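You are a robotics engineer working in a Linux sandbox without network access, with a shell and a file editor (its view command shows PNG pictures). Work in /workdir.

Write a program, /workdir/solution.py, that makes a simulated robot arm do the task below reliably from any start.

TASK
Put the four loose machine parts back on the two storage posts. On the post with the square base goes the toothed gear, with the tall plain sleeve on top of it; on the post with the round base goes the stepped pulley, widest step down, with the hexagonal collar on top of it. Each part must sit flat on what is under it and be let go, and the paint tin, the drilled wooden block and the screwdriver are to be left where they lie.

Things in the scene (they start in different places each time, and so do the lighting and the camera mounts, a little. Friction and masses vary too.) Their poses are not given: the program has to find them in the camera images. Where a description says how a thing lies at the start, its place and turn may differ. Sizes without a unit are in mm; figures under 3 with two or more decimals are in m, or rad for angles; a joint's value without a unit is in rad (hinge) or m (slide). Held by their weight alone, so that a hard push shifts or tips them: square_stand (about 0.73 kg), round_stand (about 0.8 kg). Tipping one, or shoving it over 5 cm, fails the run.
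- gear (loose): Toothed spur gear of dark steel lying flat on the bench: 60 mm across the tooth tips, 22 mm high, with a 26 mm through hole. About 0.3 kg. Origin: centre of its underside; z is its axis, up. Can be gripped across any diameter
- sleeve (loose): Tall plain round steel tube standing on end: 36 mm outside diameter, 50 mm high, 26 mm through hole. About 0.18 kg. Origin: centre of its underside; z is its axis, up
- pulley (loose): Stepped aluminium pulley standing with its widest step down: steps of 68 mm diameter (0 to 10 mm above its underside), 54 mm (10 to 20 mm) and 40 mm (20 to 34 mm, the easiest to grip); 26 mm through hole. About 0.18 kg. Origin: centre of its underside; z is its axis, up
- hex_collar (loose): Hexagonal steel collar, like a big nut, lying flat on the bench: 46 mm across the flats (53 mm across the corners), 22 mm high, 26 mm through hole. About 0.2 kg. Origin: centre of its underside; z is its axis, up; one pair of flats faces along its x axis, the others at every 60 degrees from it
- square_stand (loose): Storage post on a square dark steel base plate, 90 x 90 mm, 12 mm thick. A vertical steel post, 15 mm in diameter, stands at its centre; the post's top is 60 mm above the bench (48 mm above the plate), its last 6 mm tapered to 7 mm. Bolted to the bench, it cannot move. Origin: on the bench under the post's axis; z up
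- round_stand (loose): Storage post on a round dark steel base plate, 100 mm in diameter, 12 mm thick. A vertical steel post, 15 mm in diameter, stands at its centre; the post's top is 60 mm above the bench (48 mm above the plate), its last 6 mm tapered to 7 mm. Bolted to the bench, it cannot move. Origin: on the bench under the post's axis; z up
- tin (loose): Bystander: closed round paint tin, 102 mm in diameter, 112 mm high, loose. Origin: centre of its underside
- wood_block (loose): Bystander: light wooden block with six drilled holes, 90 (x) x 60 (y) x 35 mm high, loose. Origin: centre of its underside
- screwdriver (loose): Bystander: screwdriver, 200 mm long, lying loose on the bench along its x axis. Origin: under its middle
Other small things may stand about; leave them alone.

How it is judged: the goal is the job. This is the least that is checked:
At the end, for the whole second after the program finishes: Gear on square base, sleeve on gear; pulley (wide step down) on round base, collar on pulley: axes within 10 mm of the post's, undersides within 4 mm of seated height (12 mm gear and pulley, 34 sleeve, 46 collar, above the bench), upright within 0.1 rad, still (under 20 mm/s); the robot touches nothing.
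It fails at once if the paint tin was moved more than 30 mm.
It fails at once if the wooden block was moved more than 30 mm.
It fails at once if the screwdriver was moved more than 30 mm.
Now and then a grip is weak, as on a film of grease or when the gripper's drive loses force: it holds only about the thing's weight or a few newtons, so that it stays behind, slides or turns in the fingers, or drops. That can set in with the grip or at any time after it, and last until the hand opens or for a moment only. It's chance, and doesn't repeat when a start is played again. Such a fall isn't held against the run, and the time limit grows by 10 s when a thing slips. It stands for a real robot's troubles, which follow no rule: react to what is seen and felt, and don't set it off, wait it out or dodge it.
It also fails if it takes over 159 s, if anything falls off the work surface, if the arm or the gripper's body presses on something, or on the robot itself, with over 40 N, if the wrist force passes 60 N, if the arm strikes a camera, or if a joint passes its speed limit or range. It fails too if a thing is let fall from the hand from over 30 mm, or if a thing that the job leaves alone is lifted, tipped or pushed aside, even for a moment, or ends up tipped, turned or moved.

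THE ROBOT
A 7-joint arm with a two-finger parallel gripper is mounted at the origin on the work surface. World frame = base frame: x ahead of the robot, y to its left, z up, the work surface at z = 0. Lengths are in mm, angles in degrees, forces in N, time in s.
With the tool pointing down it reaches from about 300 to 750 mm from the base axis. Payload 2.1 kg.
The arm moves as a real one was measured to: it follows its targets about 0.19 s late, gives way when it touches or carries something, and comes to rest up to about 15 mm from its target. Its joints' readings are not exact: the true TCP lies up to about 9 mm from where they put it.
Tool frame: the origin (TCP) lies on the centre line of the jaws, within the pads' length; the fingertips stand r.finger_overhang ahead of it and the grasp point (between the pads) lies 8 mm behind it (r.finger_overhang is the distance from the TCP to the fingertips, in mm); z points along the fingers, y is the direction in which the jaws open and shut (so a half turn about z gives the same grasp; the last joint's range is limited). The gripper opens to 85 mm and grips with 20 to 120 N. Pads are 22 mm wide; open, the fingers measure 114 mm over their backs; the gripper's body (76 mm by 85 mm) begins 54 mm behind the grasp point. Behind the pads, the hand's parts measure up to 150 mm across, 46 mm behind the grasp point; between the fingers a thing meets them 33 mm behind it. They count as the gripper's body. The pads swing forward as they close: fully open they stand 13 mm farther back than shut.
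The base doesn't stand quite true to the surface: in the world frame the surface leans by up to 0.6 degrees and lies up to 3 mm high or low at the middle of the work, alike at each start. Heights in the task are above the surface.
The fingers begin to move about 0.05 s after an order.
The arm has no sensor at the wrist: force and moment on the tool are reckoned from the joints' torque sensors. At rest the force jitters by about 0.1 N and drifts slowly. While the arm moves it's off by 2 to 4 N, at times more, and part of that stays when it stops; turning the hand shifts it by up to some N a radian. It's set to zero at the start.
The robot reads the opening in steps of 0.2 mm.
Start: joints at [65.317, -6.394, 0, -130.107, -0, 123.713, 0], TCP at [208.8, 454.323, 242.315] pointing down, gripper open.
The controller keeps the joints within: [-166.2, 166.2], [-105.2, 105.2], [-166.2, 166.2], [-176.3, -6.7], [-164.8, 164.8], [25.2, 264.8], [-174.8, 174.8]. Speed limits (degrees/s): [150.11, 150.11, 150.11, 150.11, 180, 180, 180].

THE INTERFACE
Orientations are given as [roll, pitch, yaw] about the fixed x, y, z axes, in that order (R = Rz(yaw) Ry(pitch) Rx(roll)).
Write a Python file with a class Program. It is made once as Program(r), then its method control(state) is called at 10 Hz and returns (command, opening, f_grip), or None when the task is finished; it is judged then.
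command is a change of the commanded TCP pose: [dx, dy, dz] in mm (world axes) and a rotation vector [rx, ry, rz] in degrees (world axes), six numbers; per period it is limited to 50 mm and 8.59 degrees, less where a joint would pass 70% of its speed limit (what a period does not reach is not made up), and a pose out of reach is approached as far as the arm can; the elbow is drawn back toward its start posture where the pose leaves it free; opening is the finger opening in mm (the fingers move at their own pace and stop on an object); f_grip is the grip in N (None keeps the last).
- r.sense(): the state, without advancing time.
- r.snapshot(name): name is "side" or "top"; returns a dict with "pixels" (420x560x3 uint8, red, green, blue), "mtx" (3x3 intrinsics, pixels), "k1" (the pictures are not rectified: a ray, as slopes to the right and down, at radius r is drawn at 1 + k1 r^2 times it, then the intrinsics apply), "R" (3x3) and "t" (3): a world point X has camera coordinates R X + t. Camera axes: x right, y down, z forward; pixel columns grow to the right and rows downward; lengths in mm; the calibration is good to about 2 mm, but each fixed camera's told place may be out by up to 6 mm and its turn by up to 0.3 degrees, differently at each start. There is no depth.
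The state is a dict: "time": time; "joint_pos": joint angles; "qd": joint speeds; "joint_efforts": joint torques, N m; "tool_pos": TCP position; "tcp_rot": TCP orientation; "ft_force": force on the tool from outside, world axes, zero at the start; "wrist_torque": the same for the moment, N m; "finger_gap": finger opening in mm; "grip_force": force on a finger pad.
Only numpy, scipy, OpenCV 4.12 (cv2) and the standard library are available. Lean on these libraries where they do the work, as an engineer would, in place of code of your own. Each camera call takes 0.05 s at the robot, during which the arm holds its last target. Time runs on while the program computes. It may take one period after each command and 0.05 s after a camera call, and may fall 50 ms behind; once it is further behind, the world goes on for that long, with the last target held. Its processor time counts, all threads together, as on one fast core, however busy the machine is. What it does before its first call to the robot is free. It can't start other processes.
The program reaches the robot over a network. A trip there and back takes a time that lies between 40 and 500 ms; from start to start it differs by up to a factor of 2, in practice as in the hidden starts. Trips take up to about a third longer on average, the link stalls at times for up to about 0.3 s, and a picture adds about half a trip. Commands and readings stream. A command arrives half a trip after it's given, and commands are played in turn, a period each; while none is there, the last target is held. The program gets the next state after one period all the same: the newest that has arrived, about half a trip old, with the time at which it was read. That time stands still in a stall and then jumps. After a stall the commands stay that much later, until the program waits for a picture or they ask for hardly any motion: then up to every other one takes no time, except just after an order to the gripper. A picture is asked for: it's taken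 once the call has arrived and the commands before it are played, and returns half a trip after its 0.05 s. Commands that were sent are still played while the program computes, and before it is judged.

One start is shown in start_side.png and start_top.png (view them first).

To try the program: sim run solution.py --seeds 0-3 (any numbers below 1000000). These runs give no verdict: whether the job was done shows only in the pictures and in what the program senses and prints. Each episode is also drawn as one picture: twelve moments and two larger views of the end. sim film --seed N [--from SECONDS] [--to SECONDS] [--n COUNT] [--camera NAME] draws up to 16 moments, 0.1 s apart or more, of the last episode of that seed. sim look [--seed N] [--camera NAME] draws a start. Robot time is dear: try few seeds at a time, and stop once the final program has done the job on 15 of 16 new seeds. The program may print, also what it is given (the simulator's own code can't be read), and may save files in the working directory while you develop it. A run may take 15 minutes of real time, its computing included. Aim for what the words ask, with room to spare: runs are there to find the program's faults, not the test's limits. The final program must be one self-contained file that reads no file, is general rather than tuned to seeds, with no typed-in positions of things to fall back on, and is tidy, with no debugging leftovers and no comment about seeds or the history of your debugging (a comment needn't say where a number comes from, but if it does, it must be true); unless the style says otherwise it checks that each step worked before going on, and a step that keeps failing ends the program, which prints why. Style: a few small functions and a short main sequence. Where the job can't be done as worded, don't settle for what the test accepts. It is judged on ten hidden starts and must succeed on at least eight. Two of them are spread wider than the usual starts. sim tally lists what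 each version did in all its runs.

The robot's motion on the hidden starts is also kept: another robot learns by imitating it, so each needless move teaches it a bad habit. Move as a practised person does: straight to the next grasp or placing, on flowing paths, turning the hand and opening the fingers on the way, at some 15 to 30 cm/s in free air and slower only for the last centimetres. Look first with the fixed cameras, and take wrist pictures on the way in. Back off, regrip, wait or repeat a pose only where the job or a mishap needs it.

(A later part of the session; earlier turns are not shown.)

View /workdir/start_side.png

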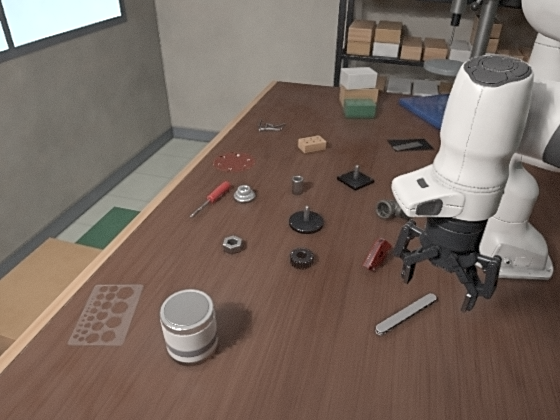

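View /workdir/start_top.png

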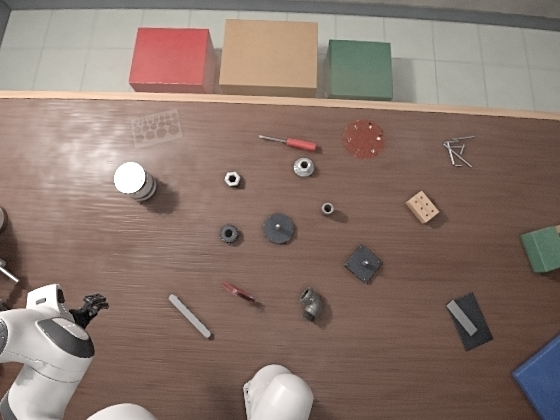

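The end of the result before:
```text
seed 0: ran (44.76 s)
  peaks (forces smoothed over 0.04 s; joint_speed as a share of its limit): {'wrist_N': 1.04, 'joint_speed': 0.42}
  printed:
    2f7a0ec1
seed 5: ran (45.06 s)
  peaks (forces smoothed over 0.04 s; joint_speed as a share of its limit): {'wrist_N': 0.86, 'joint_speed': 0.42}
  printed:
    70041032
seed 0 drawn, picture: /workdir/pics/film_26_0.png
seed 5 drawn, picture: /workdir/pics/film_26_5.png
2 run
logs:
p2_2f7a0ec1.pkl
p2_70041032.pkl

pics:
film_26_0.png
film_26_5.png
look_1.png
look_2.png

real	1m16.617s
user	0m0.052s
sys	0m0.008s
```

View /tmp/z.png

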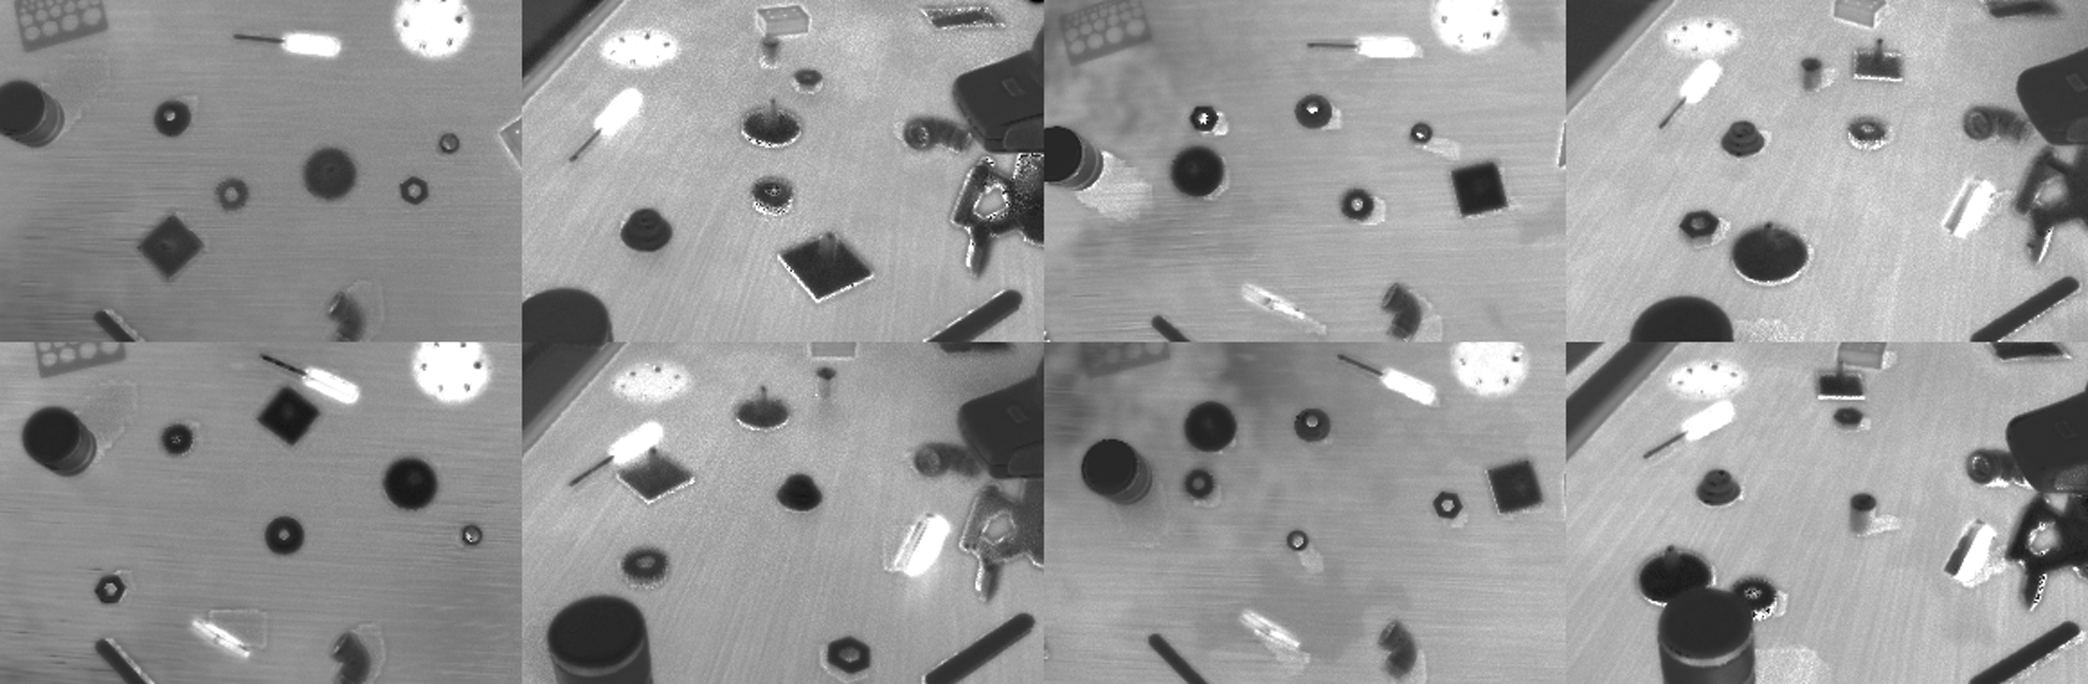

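```bash
cd /workdir; cat > plot.py <<'E'
import numpy as np, cv2
COL=[(0,0,220),(0,150,0),(220,0,0),(0,0,0),(200,0,200),(0,150,200)]
def panel(t,Y,title,w=1800,h=230,lim=None):
    im=np.full((h,w,3),255,np.uint8); Y=np.array(Y,float).reshape(len(t),-1); t=np.array(t)
    lo,hi=lim or (Y.min(),Y.max()+1e-6)
    X=50+(t-t.min())/(np.ptp(t))*(w-60)
    for v in np.linspace(lo,hi,5):
        y=int(h-15-(v-lo)/(hi-lo)*(h-30)); cv2.line(im,(50,y),(w,y),(215,215,215)); cv2.putText(im,'%.1f'%v,(0,y+4),0,.4,(0,0,0))
    for s in range(int(t.min())+1,int(t.max())+1):
        x=int(50+(s-t.min())/np.ptp(t)*(w-60)); cv2.line(im,(x,10),(x,h-15),(230,230,230)); cv2.putText(im,str(s),(x-6,h-2),0,.35,(0,0,0))
    for k in range(Y.shape[1]):
        cv2.polylines(im,[np.int32(np.c_[X,np.clip(h-15-(Y[:,k]-lo)/(hi-lo)*(h-30),0,h)]*16)],False,COL[k%6],1,cv2.LINE_AA,4)
    cv2.putText(im,title,(60,14),0,.5,(0,0,0)); return im
E
python3 - <<'E'
import pickle,cv2,numpy as np
from plot import panel
from scipy.spatial.transform import Rotation as Rot
np.set_printoptions(precision=2,suppress=True,linewidth=200)
P=[]
for f in ('2f7a0ec1','70041032'):
    log,pics=pickle.load(open(f'logs/p2_{f}.pkl','rb'))
    t=[l[0]['time'] for l in log]
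    e=[l[0]['tool_pos']-l[1] for l in log]
    re=[(Rot.from_euler('xyz',l[0]['tcp_rot'],degrees=True)*Rot.from_euler('xyz',[180,0,l[2]],degrees=True).inv()).as_rotvec(degrees=True) for l in log]
    P+=[panel(t,e,'err',lim=(-20,20)),panel(t,re,'rot',lim=(-3,3)),panel(t,[l[0]['ft_force'] for l in log],'F',lim=(-6,6))]
    for p in pics: print(p['st']['time'],p['st']['tool_pos'],p['st']['tcp_rot'],p['st']['finger_gap'],p['st']['joint_pos'])
    for n in ('top','side'):
        ims=[p[n]['pixels'][60:400,100:520,::-1] for p in pics]
        cv2.imwrite(f'/tmp/{n}_{f}.png',np.vstack([np.hstack(ims[:5]),np.hstack(ims[5:])]))
cv2.imwrite('/tmp/z.png',np.vstack(P))
cv2.imwrite('/tmp/y.png',np.vstack([cv2.imread(f'/tmp/{n}_2f7a0ec1.png') for n in ('top','side')]))
E
```

View /tmp/z.png

View /tmp/y.png

```text
0.6417 [208.68 454.06 241.13] [-180.      0.13   65.32] 85.491 [  65.32   -6.27    0.   -130.13    0.    123.72    0.  ]
4.6167 [414.49 225.77 168.53] [-179.62    0.74   89.49] 85.077 [  40.11   -4.35  -11.35 -139.62   -1.85  134.65  -59.39]
7.775 [445.12 196.08  98.08] [-179.92    0.79   45.69] 85.077 [  30.56    6.28   -6.63 -139.23    0.87  144.7   -22.43]
10.925 [444.85 196.62  97.94] [179.66   0.7    0.58] 60.03 [  28.87    6.28   -4.94 -139.22    0.87  144.7    22.66]
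14.5333 [618.86  50.05 166.2 ] [179.89  -0.87  -0.45] 85.077 [   9.78   18.16   -5.45 -110.25    1.94  129.18    3.85]
17.6583 [617.3   49.57  97.03] [179.32   0.7  -44.59] 85.077 [   9.8    25.1    -5.56 -110.59    3.43  134.57   46.91]
21.65 [ 527.03 -221.76  141.3 ] [-179.56    0.13  -89.65] 39.951 [ -14.06   13.19   -9.05 -121.77    3.33  135.1    64.43]
24.8917 [ 518.48 -217.05   98.27] [179.86   0.93 -45.96] 85.077 [ -21.29   16.7    -1.5  -123.65    1.03  139.42   22.43]
29.4667 [400.51   0.   104.98] [-178.6     0.15   82.28] 85.077 [  -6.67   -6.96    6.89 -154.54    1.58  146.22  -83.44]
32.5833 [400.96  -1.04 105.15] [-179.07    0.92   38.41] 0.0 [  -5.96   -6.96    5.96 -154.55    1.58  146.32  -39.77]
0.8333 [208.68 454.06 241.13] [-180.      0.13   65.32] 85.491 [  65.32   -6.27   -0.   -130.13    0.    123.72    0.  ]
4.8417 [414.47 225.75 168.53] [-179.62    0.75   89.49] 85.077 [  40.1    -4.35  -11.35 -139.62   -1.85  134.64  -59.39]
8.025 [445.   196.04  98.28] [-179.92    0.79   45.69] 85.077 [  30.56    6.23   -6.63 -139.25    0.87  144.68  -22.43]
11.2583 [444.72 196.58  98.15] [179.66   0.7    0.58] 60.03 [  28.87    6.23   -4.94 -139.25    0.87  144.68   22.66]
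14.875 [618.87  50.04 166.2 ] [179.89  -0.87  -0.45] 85.077 [   9.78   18.16   -5.45 -110.25    1.94  129.18    3.85]
18.1167 [617.3   49.61  97.02] [179.32   0.7  -44.59] 85.077 [   9.8    25.11   -5.55 -110.6     3.43  134.57   46.91]
22.0833 [ 527.   -221.76  141.3 ] [-179.57    0.13  -89.65] 39.951 [ -14.06   13.18   -9.05 -121.78    3.33  135.1    64.43]
25.3 [ 518.49 -217.07   98.32] [179.86   0.93 -45.95] 85.077 [ -21.29   16.69   -1.51 -123.64    1.03  139.41   22.42]
29.875 [400.61  -0.01 104.77] [-178.59    0.16   82.29] 85.077 [  -6.67   -6.9     6.89 -154.51    1.56  146.23  -83.43]
32.8917 [401.06  -1.05 104.94] [-179.07    0.94   38.41] 0.0 [  -5.96   -6.9     5.96 -154.52    1.56  146.33  -39.76]
```

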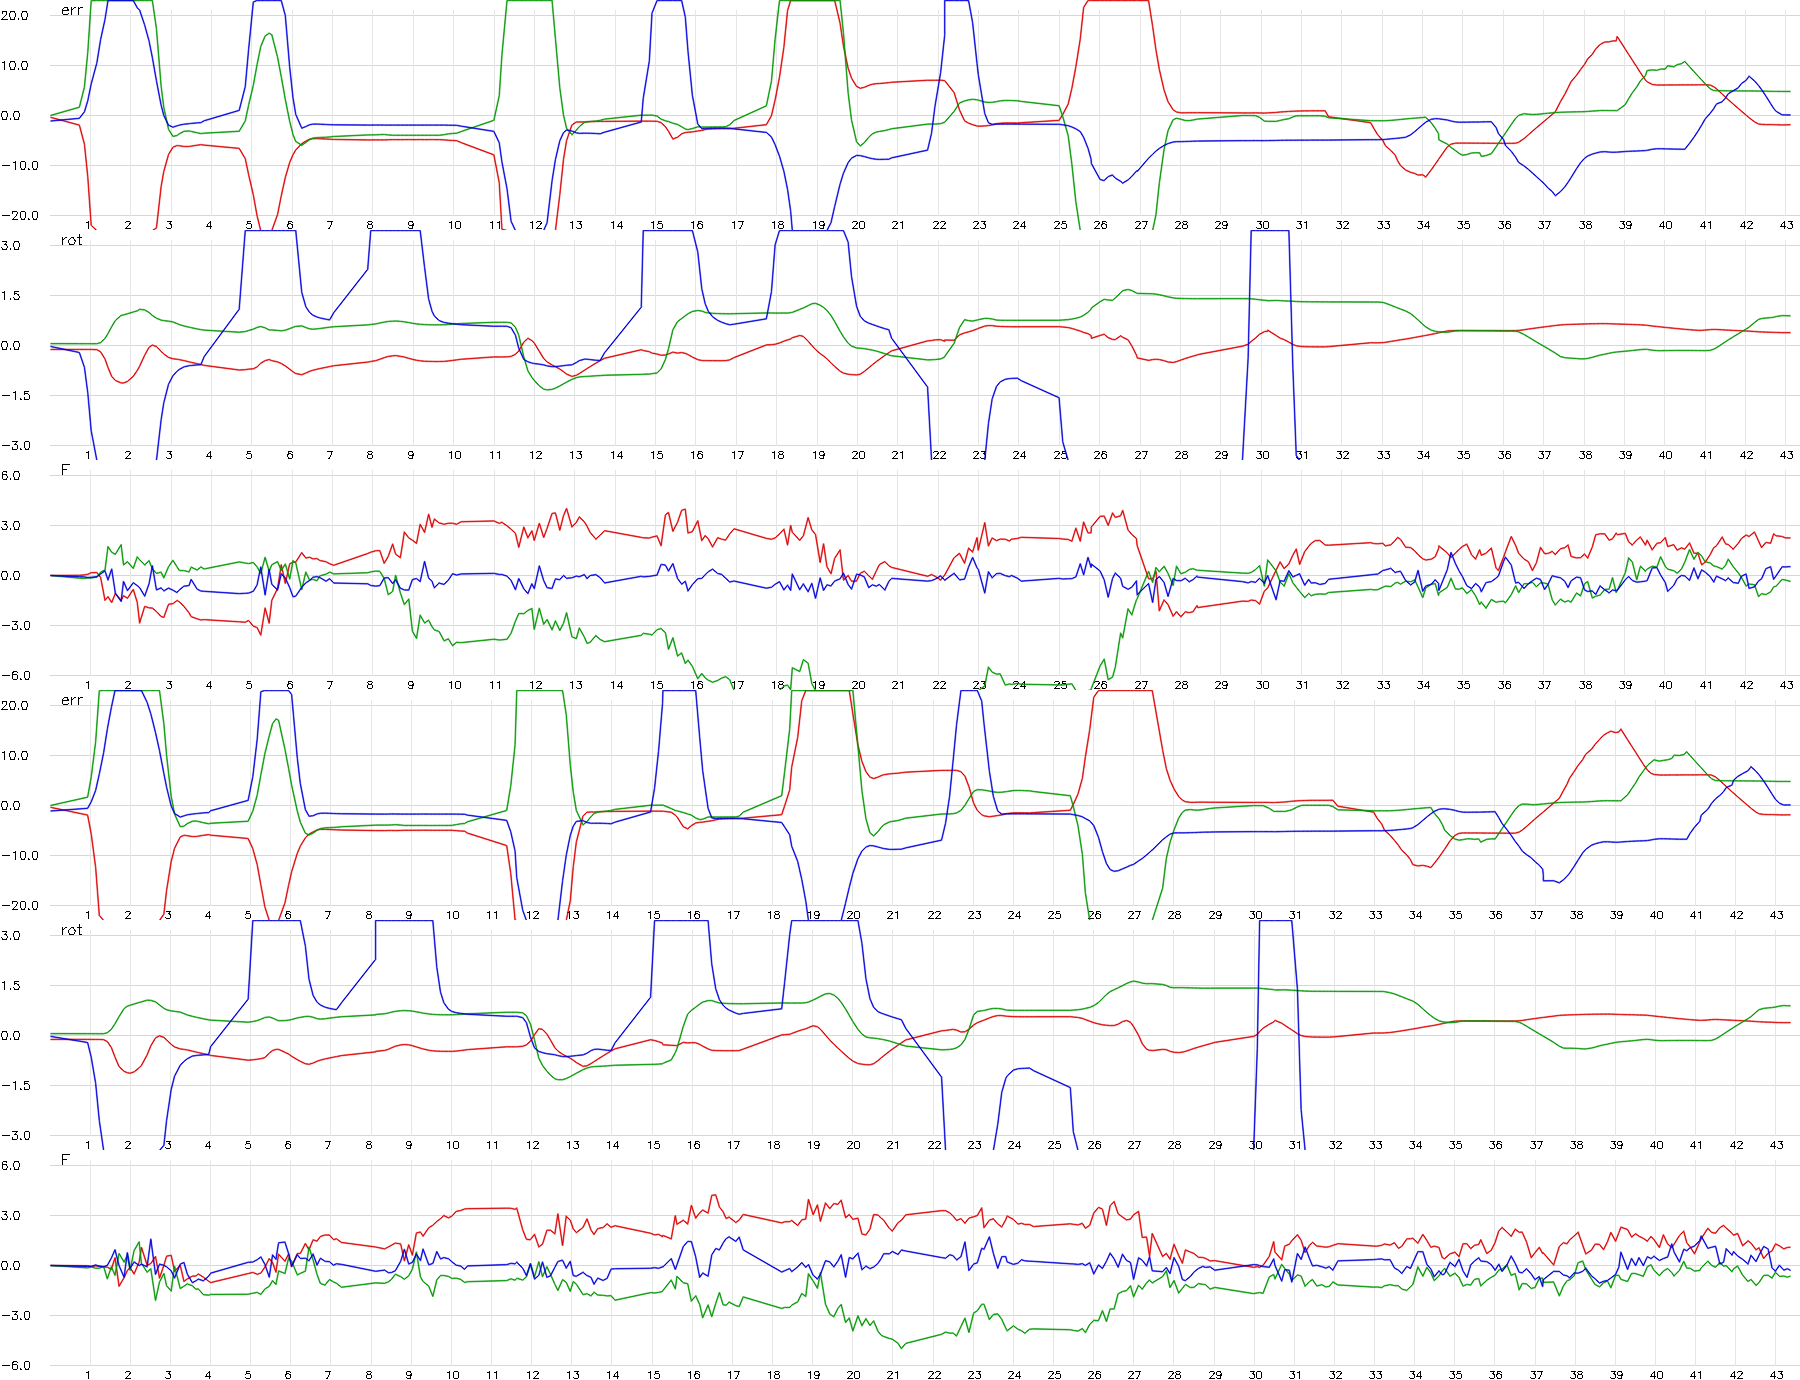

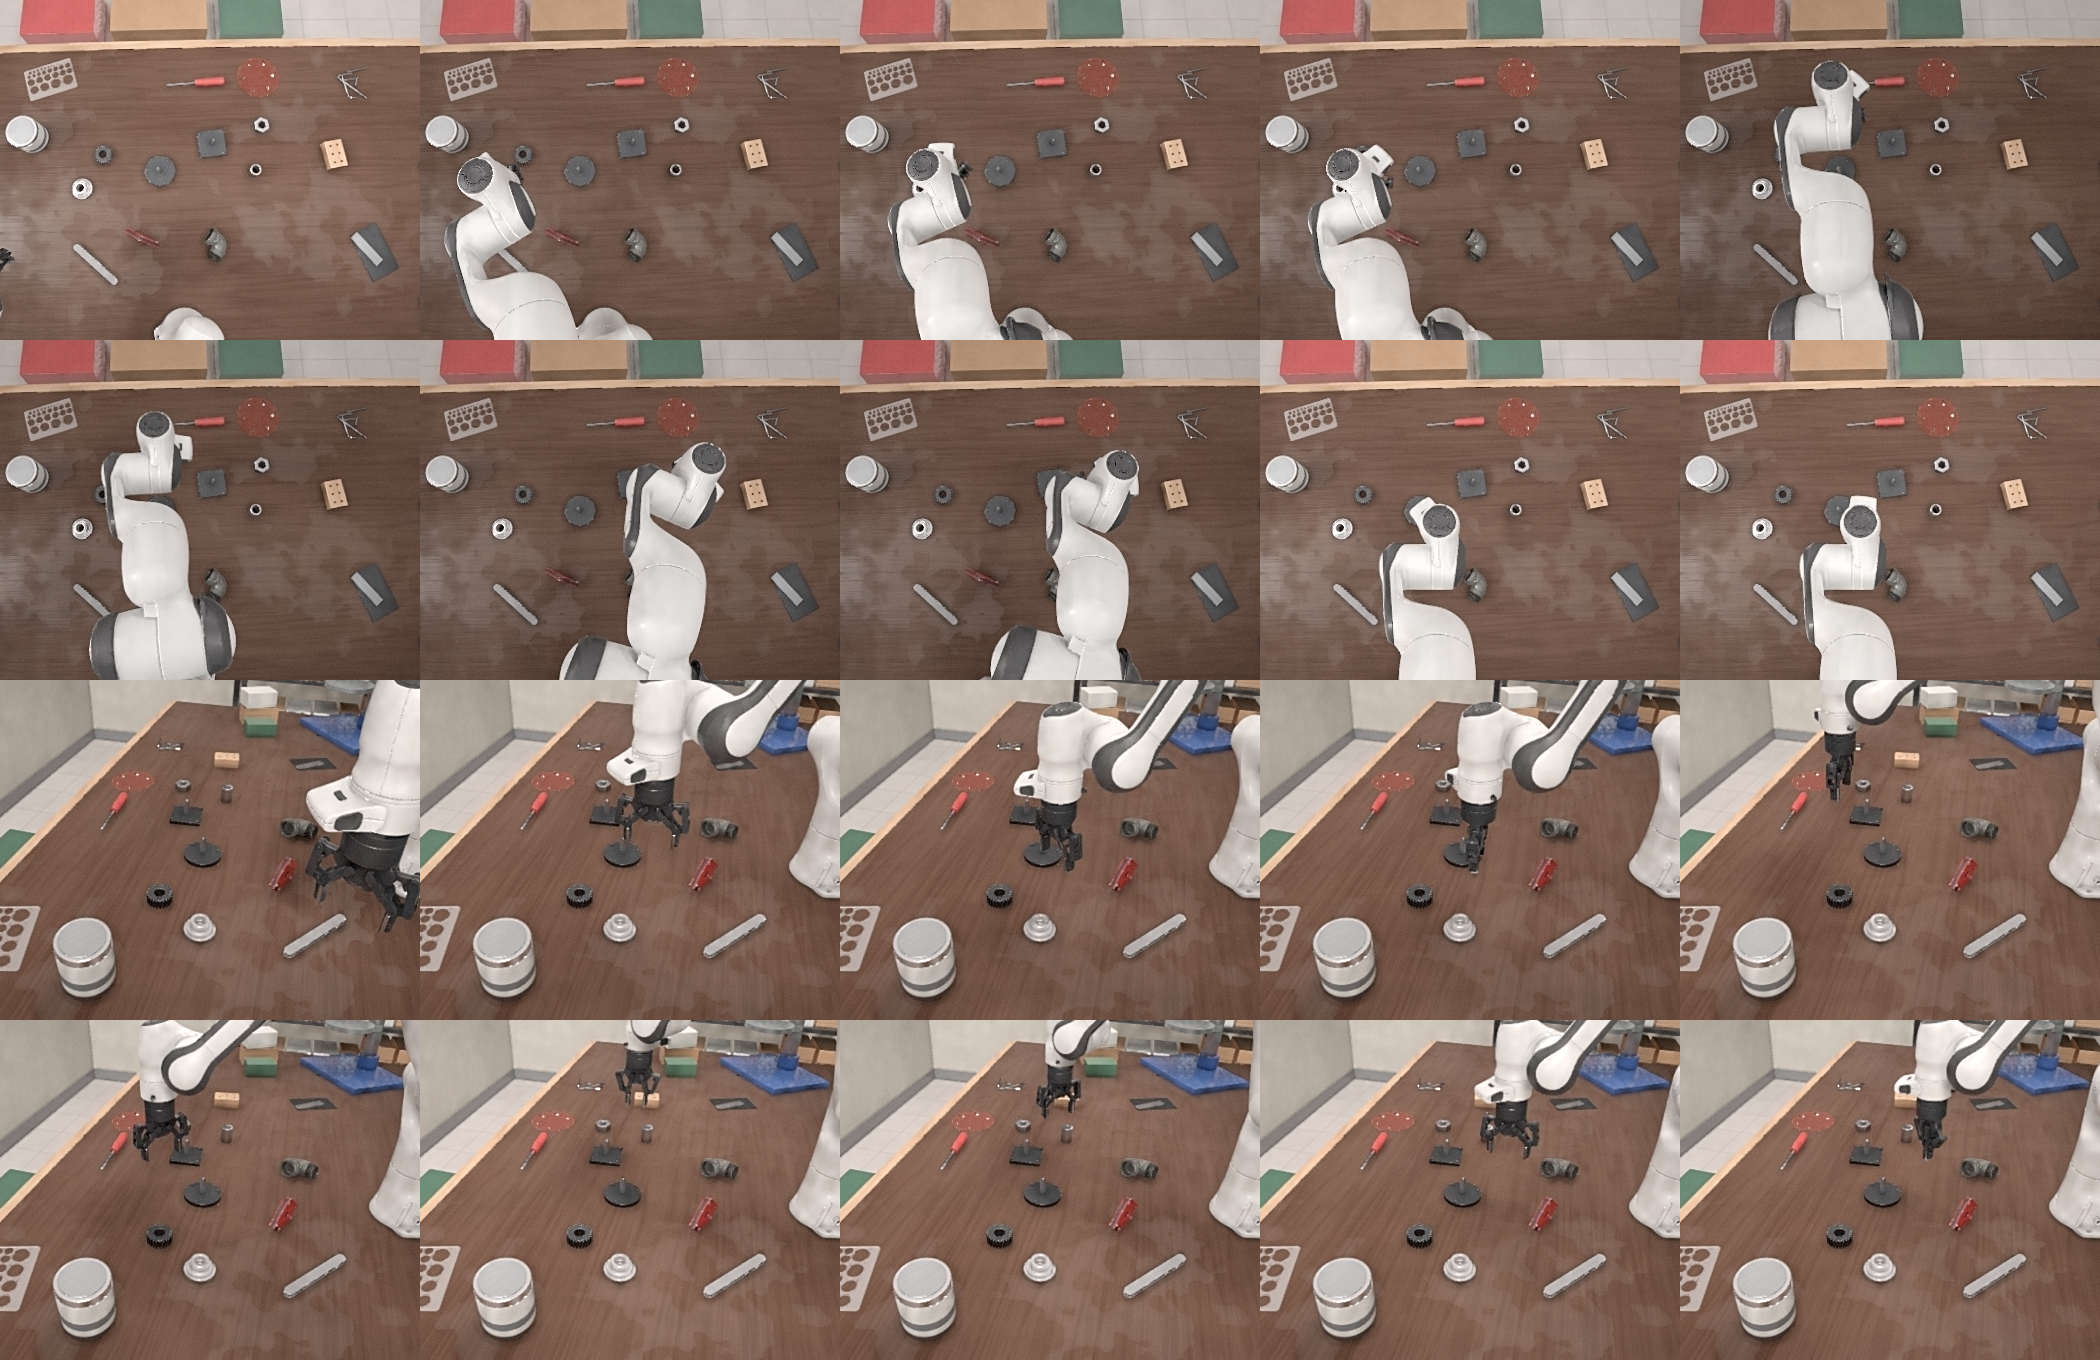

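```bash
cd /workdir; cat > util.py <<'E'
import numpy as np, cv2, pickle
from scipy.spatial.transform import Rotation as Rot
np.set_printoptions(precision=2,suppress=True,linewidth=200)
def proj(c,X):
    x=np.asarray(X,float)@np.array(c['R']).T+c['t']; s=x[...,:2]/x[...,2:]
    s=s*(1+c['k1']*(s*s).sum(-1,keepdims=True)); K=np.array(c['mtx'])
    return s*K[[0,1],[0,1]]+K[:2,2]
def crop(c,ctr,h,f,pts=None):
    M=np.array([[f,0,-f*(ctr[0]-h)],[0,f,-f*(ctr[1]-h)]],float)
    im=cv2.warpAffine(c['pixels'][:,:,::-1].copy(),M,(int(2*h*f),)*2,flags=cv2.INTER_CUBIC)
    im=(255*(im/255.)**.7).astype(np.uint8)
    if pts is not None:
        for p in np.reshape(pts,(-1,2)): cv2.circle(im,tuple(np.int32((M[:,:2]@p+M[:,2])*16)),14,(0,255,0),-1,cv2.LINE_AA,4)
    return im
def grid(ims,n):
    ims=list(ims)
    while len(ims)%n: ims.append(ims[0]*0)
    return np.vstack([np.hstack(ims[i:i+n]) for i in range(0,len(ims),n)])
E
python3 - <<'E'
from util import *
ims=[];caps=[]
for f in ('2f7a0ec1','70041032'):
    log,pics=pickle.load(open(f'logs/p2_{f}.pkl','rb'))
    for i,p in enumerate(pics):
        st=p['st'];R=Rot.from_euler('xyz',st['tcp_rot'],degrees=True).as_matrix();T=st['tool_pos'];g=st['finger_gap']/2
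        tip=11-13*(g/42.5)**2
        P=np.array([[a,b*g,tip-h] for a in(-11,11) for b in(-1,1) for h in (0,37)]+[[0,0,-z] for z in (0,62,145,160)])@R.T+T
        if i in (0,1,2,4,5,6,7,8): ims.append(crop(p['side'],proj(p['side'],T+[0,0,60]),62,4,proj(p['side'],P)))
        C=np.array([[0,0,-z] for z in (320,340,360)])@R.T+T
        if i in (0,2,5,8):
            for n in ('top','side'): caps.append(crop(p[n],proj(p[n],C[1]),45,4,proj(p[n],C)))
cv2.imwrite('/tmp/z.png',grid(ims,4));cv2.imwrite('/tmp/y.png',grid(caps,4))
E
```

View /tmp/z.png

View /tmp/y.png

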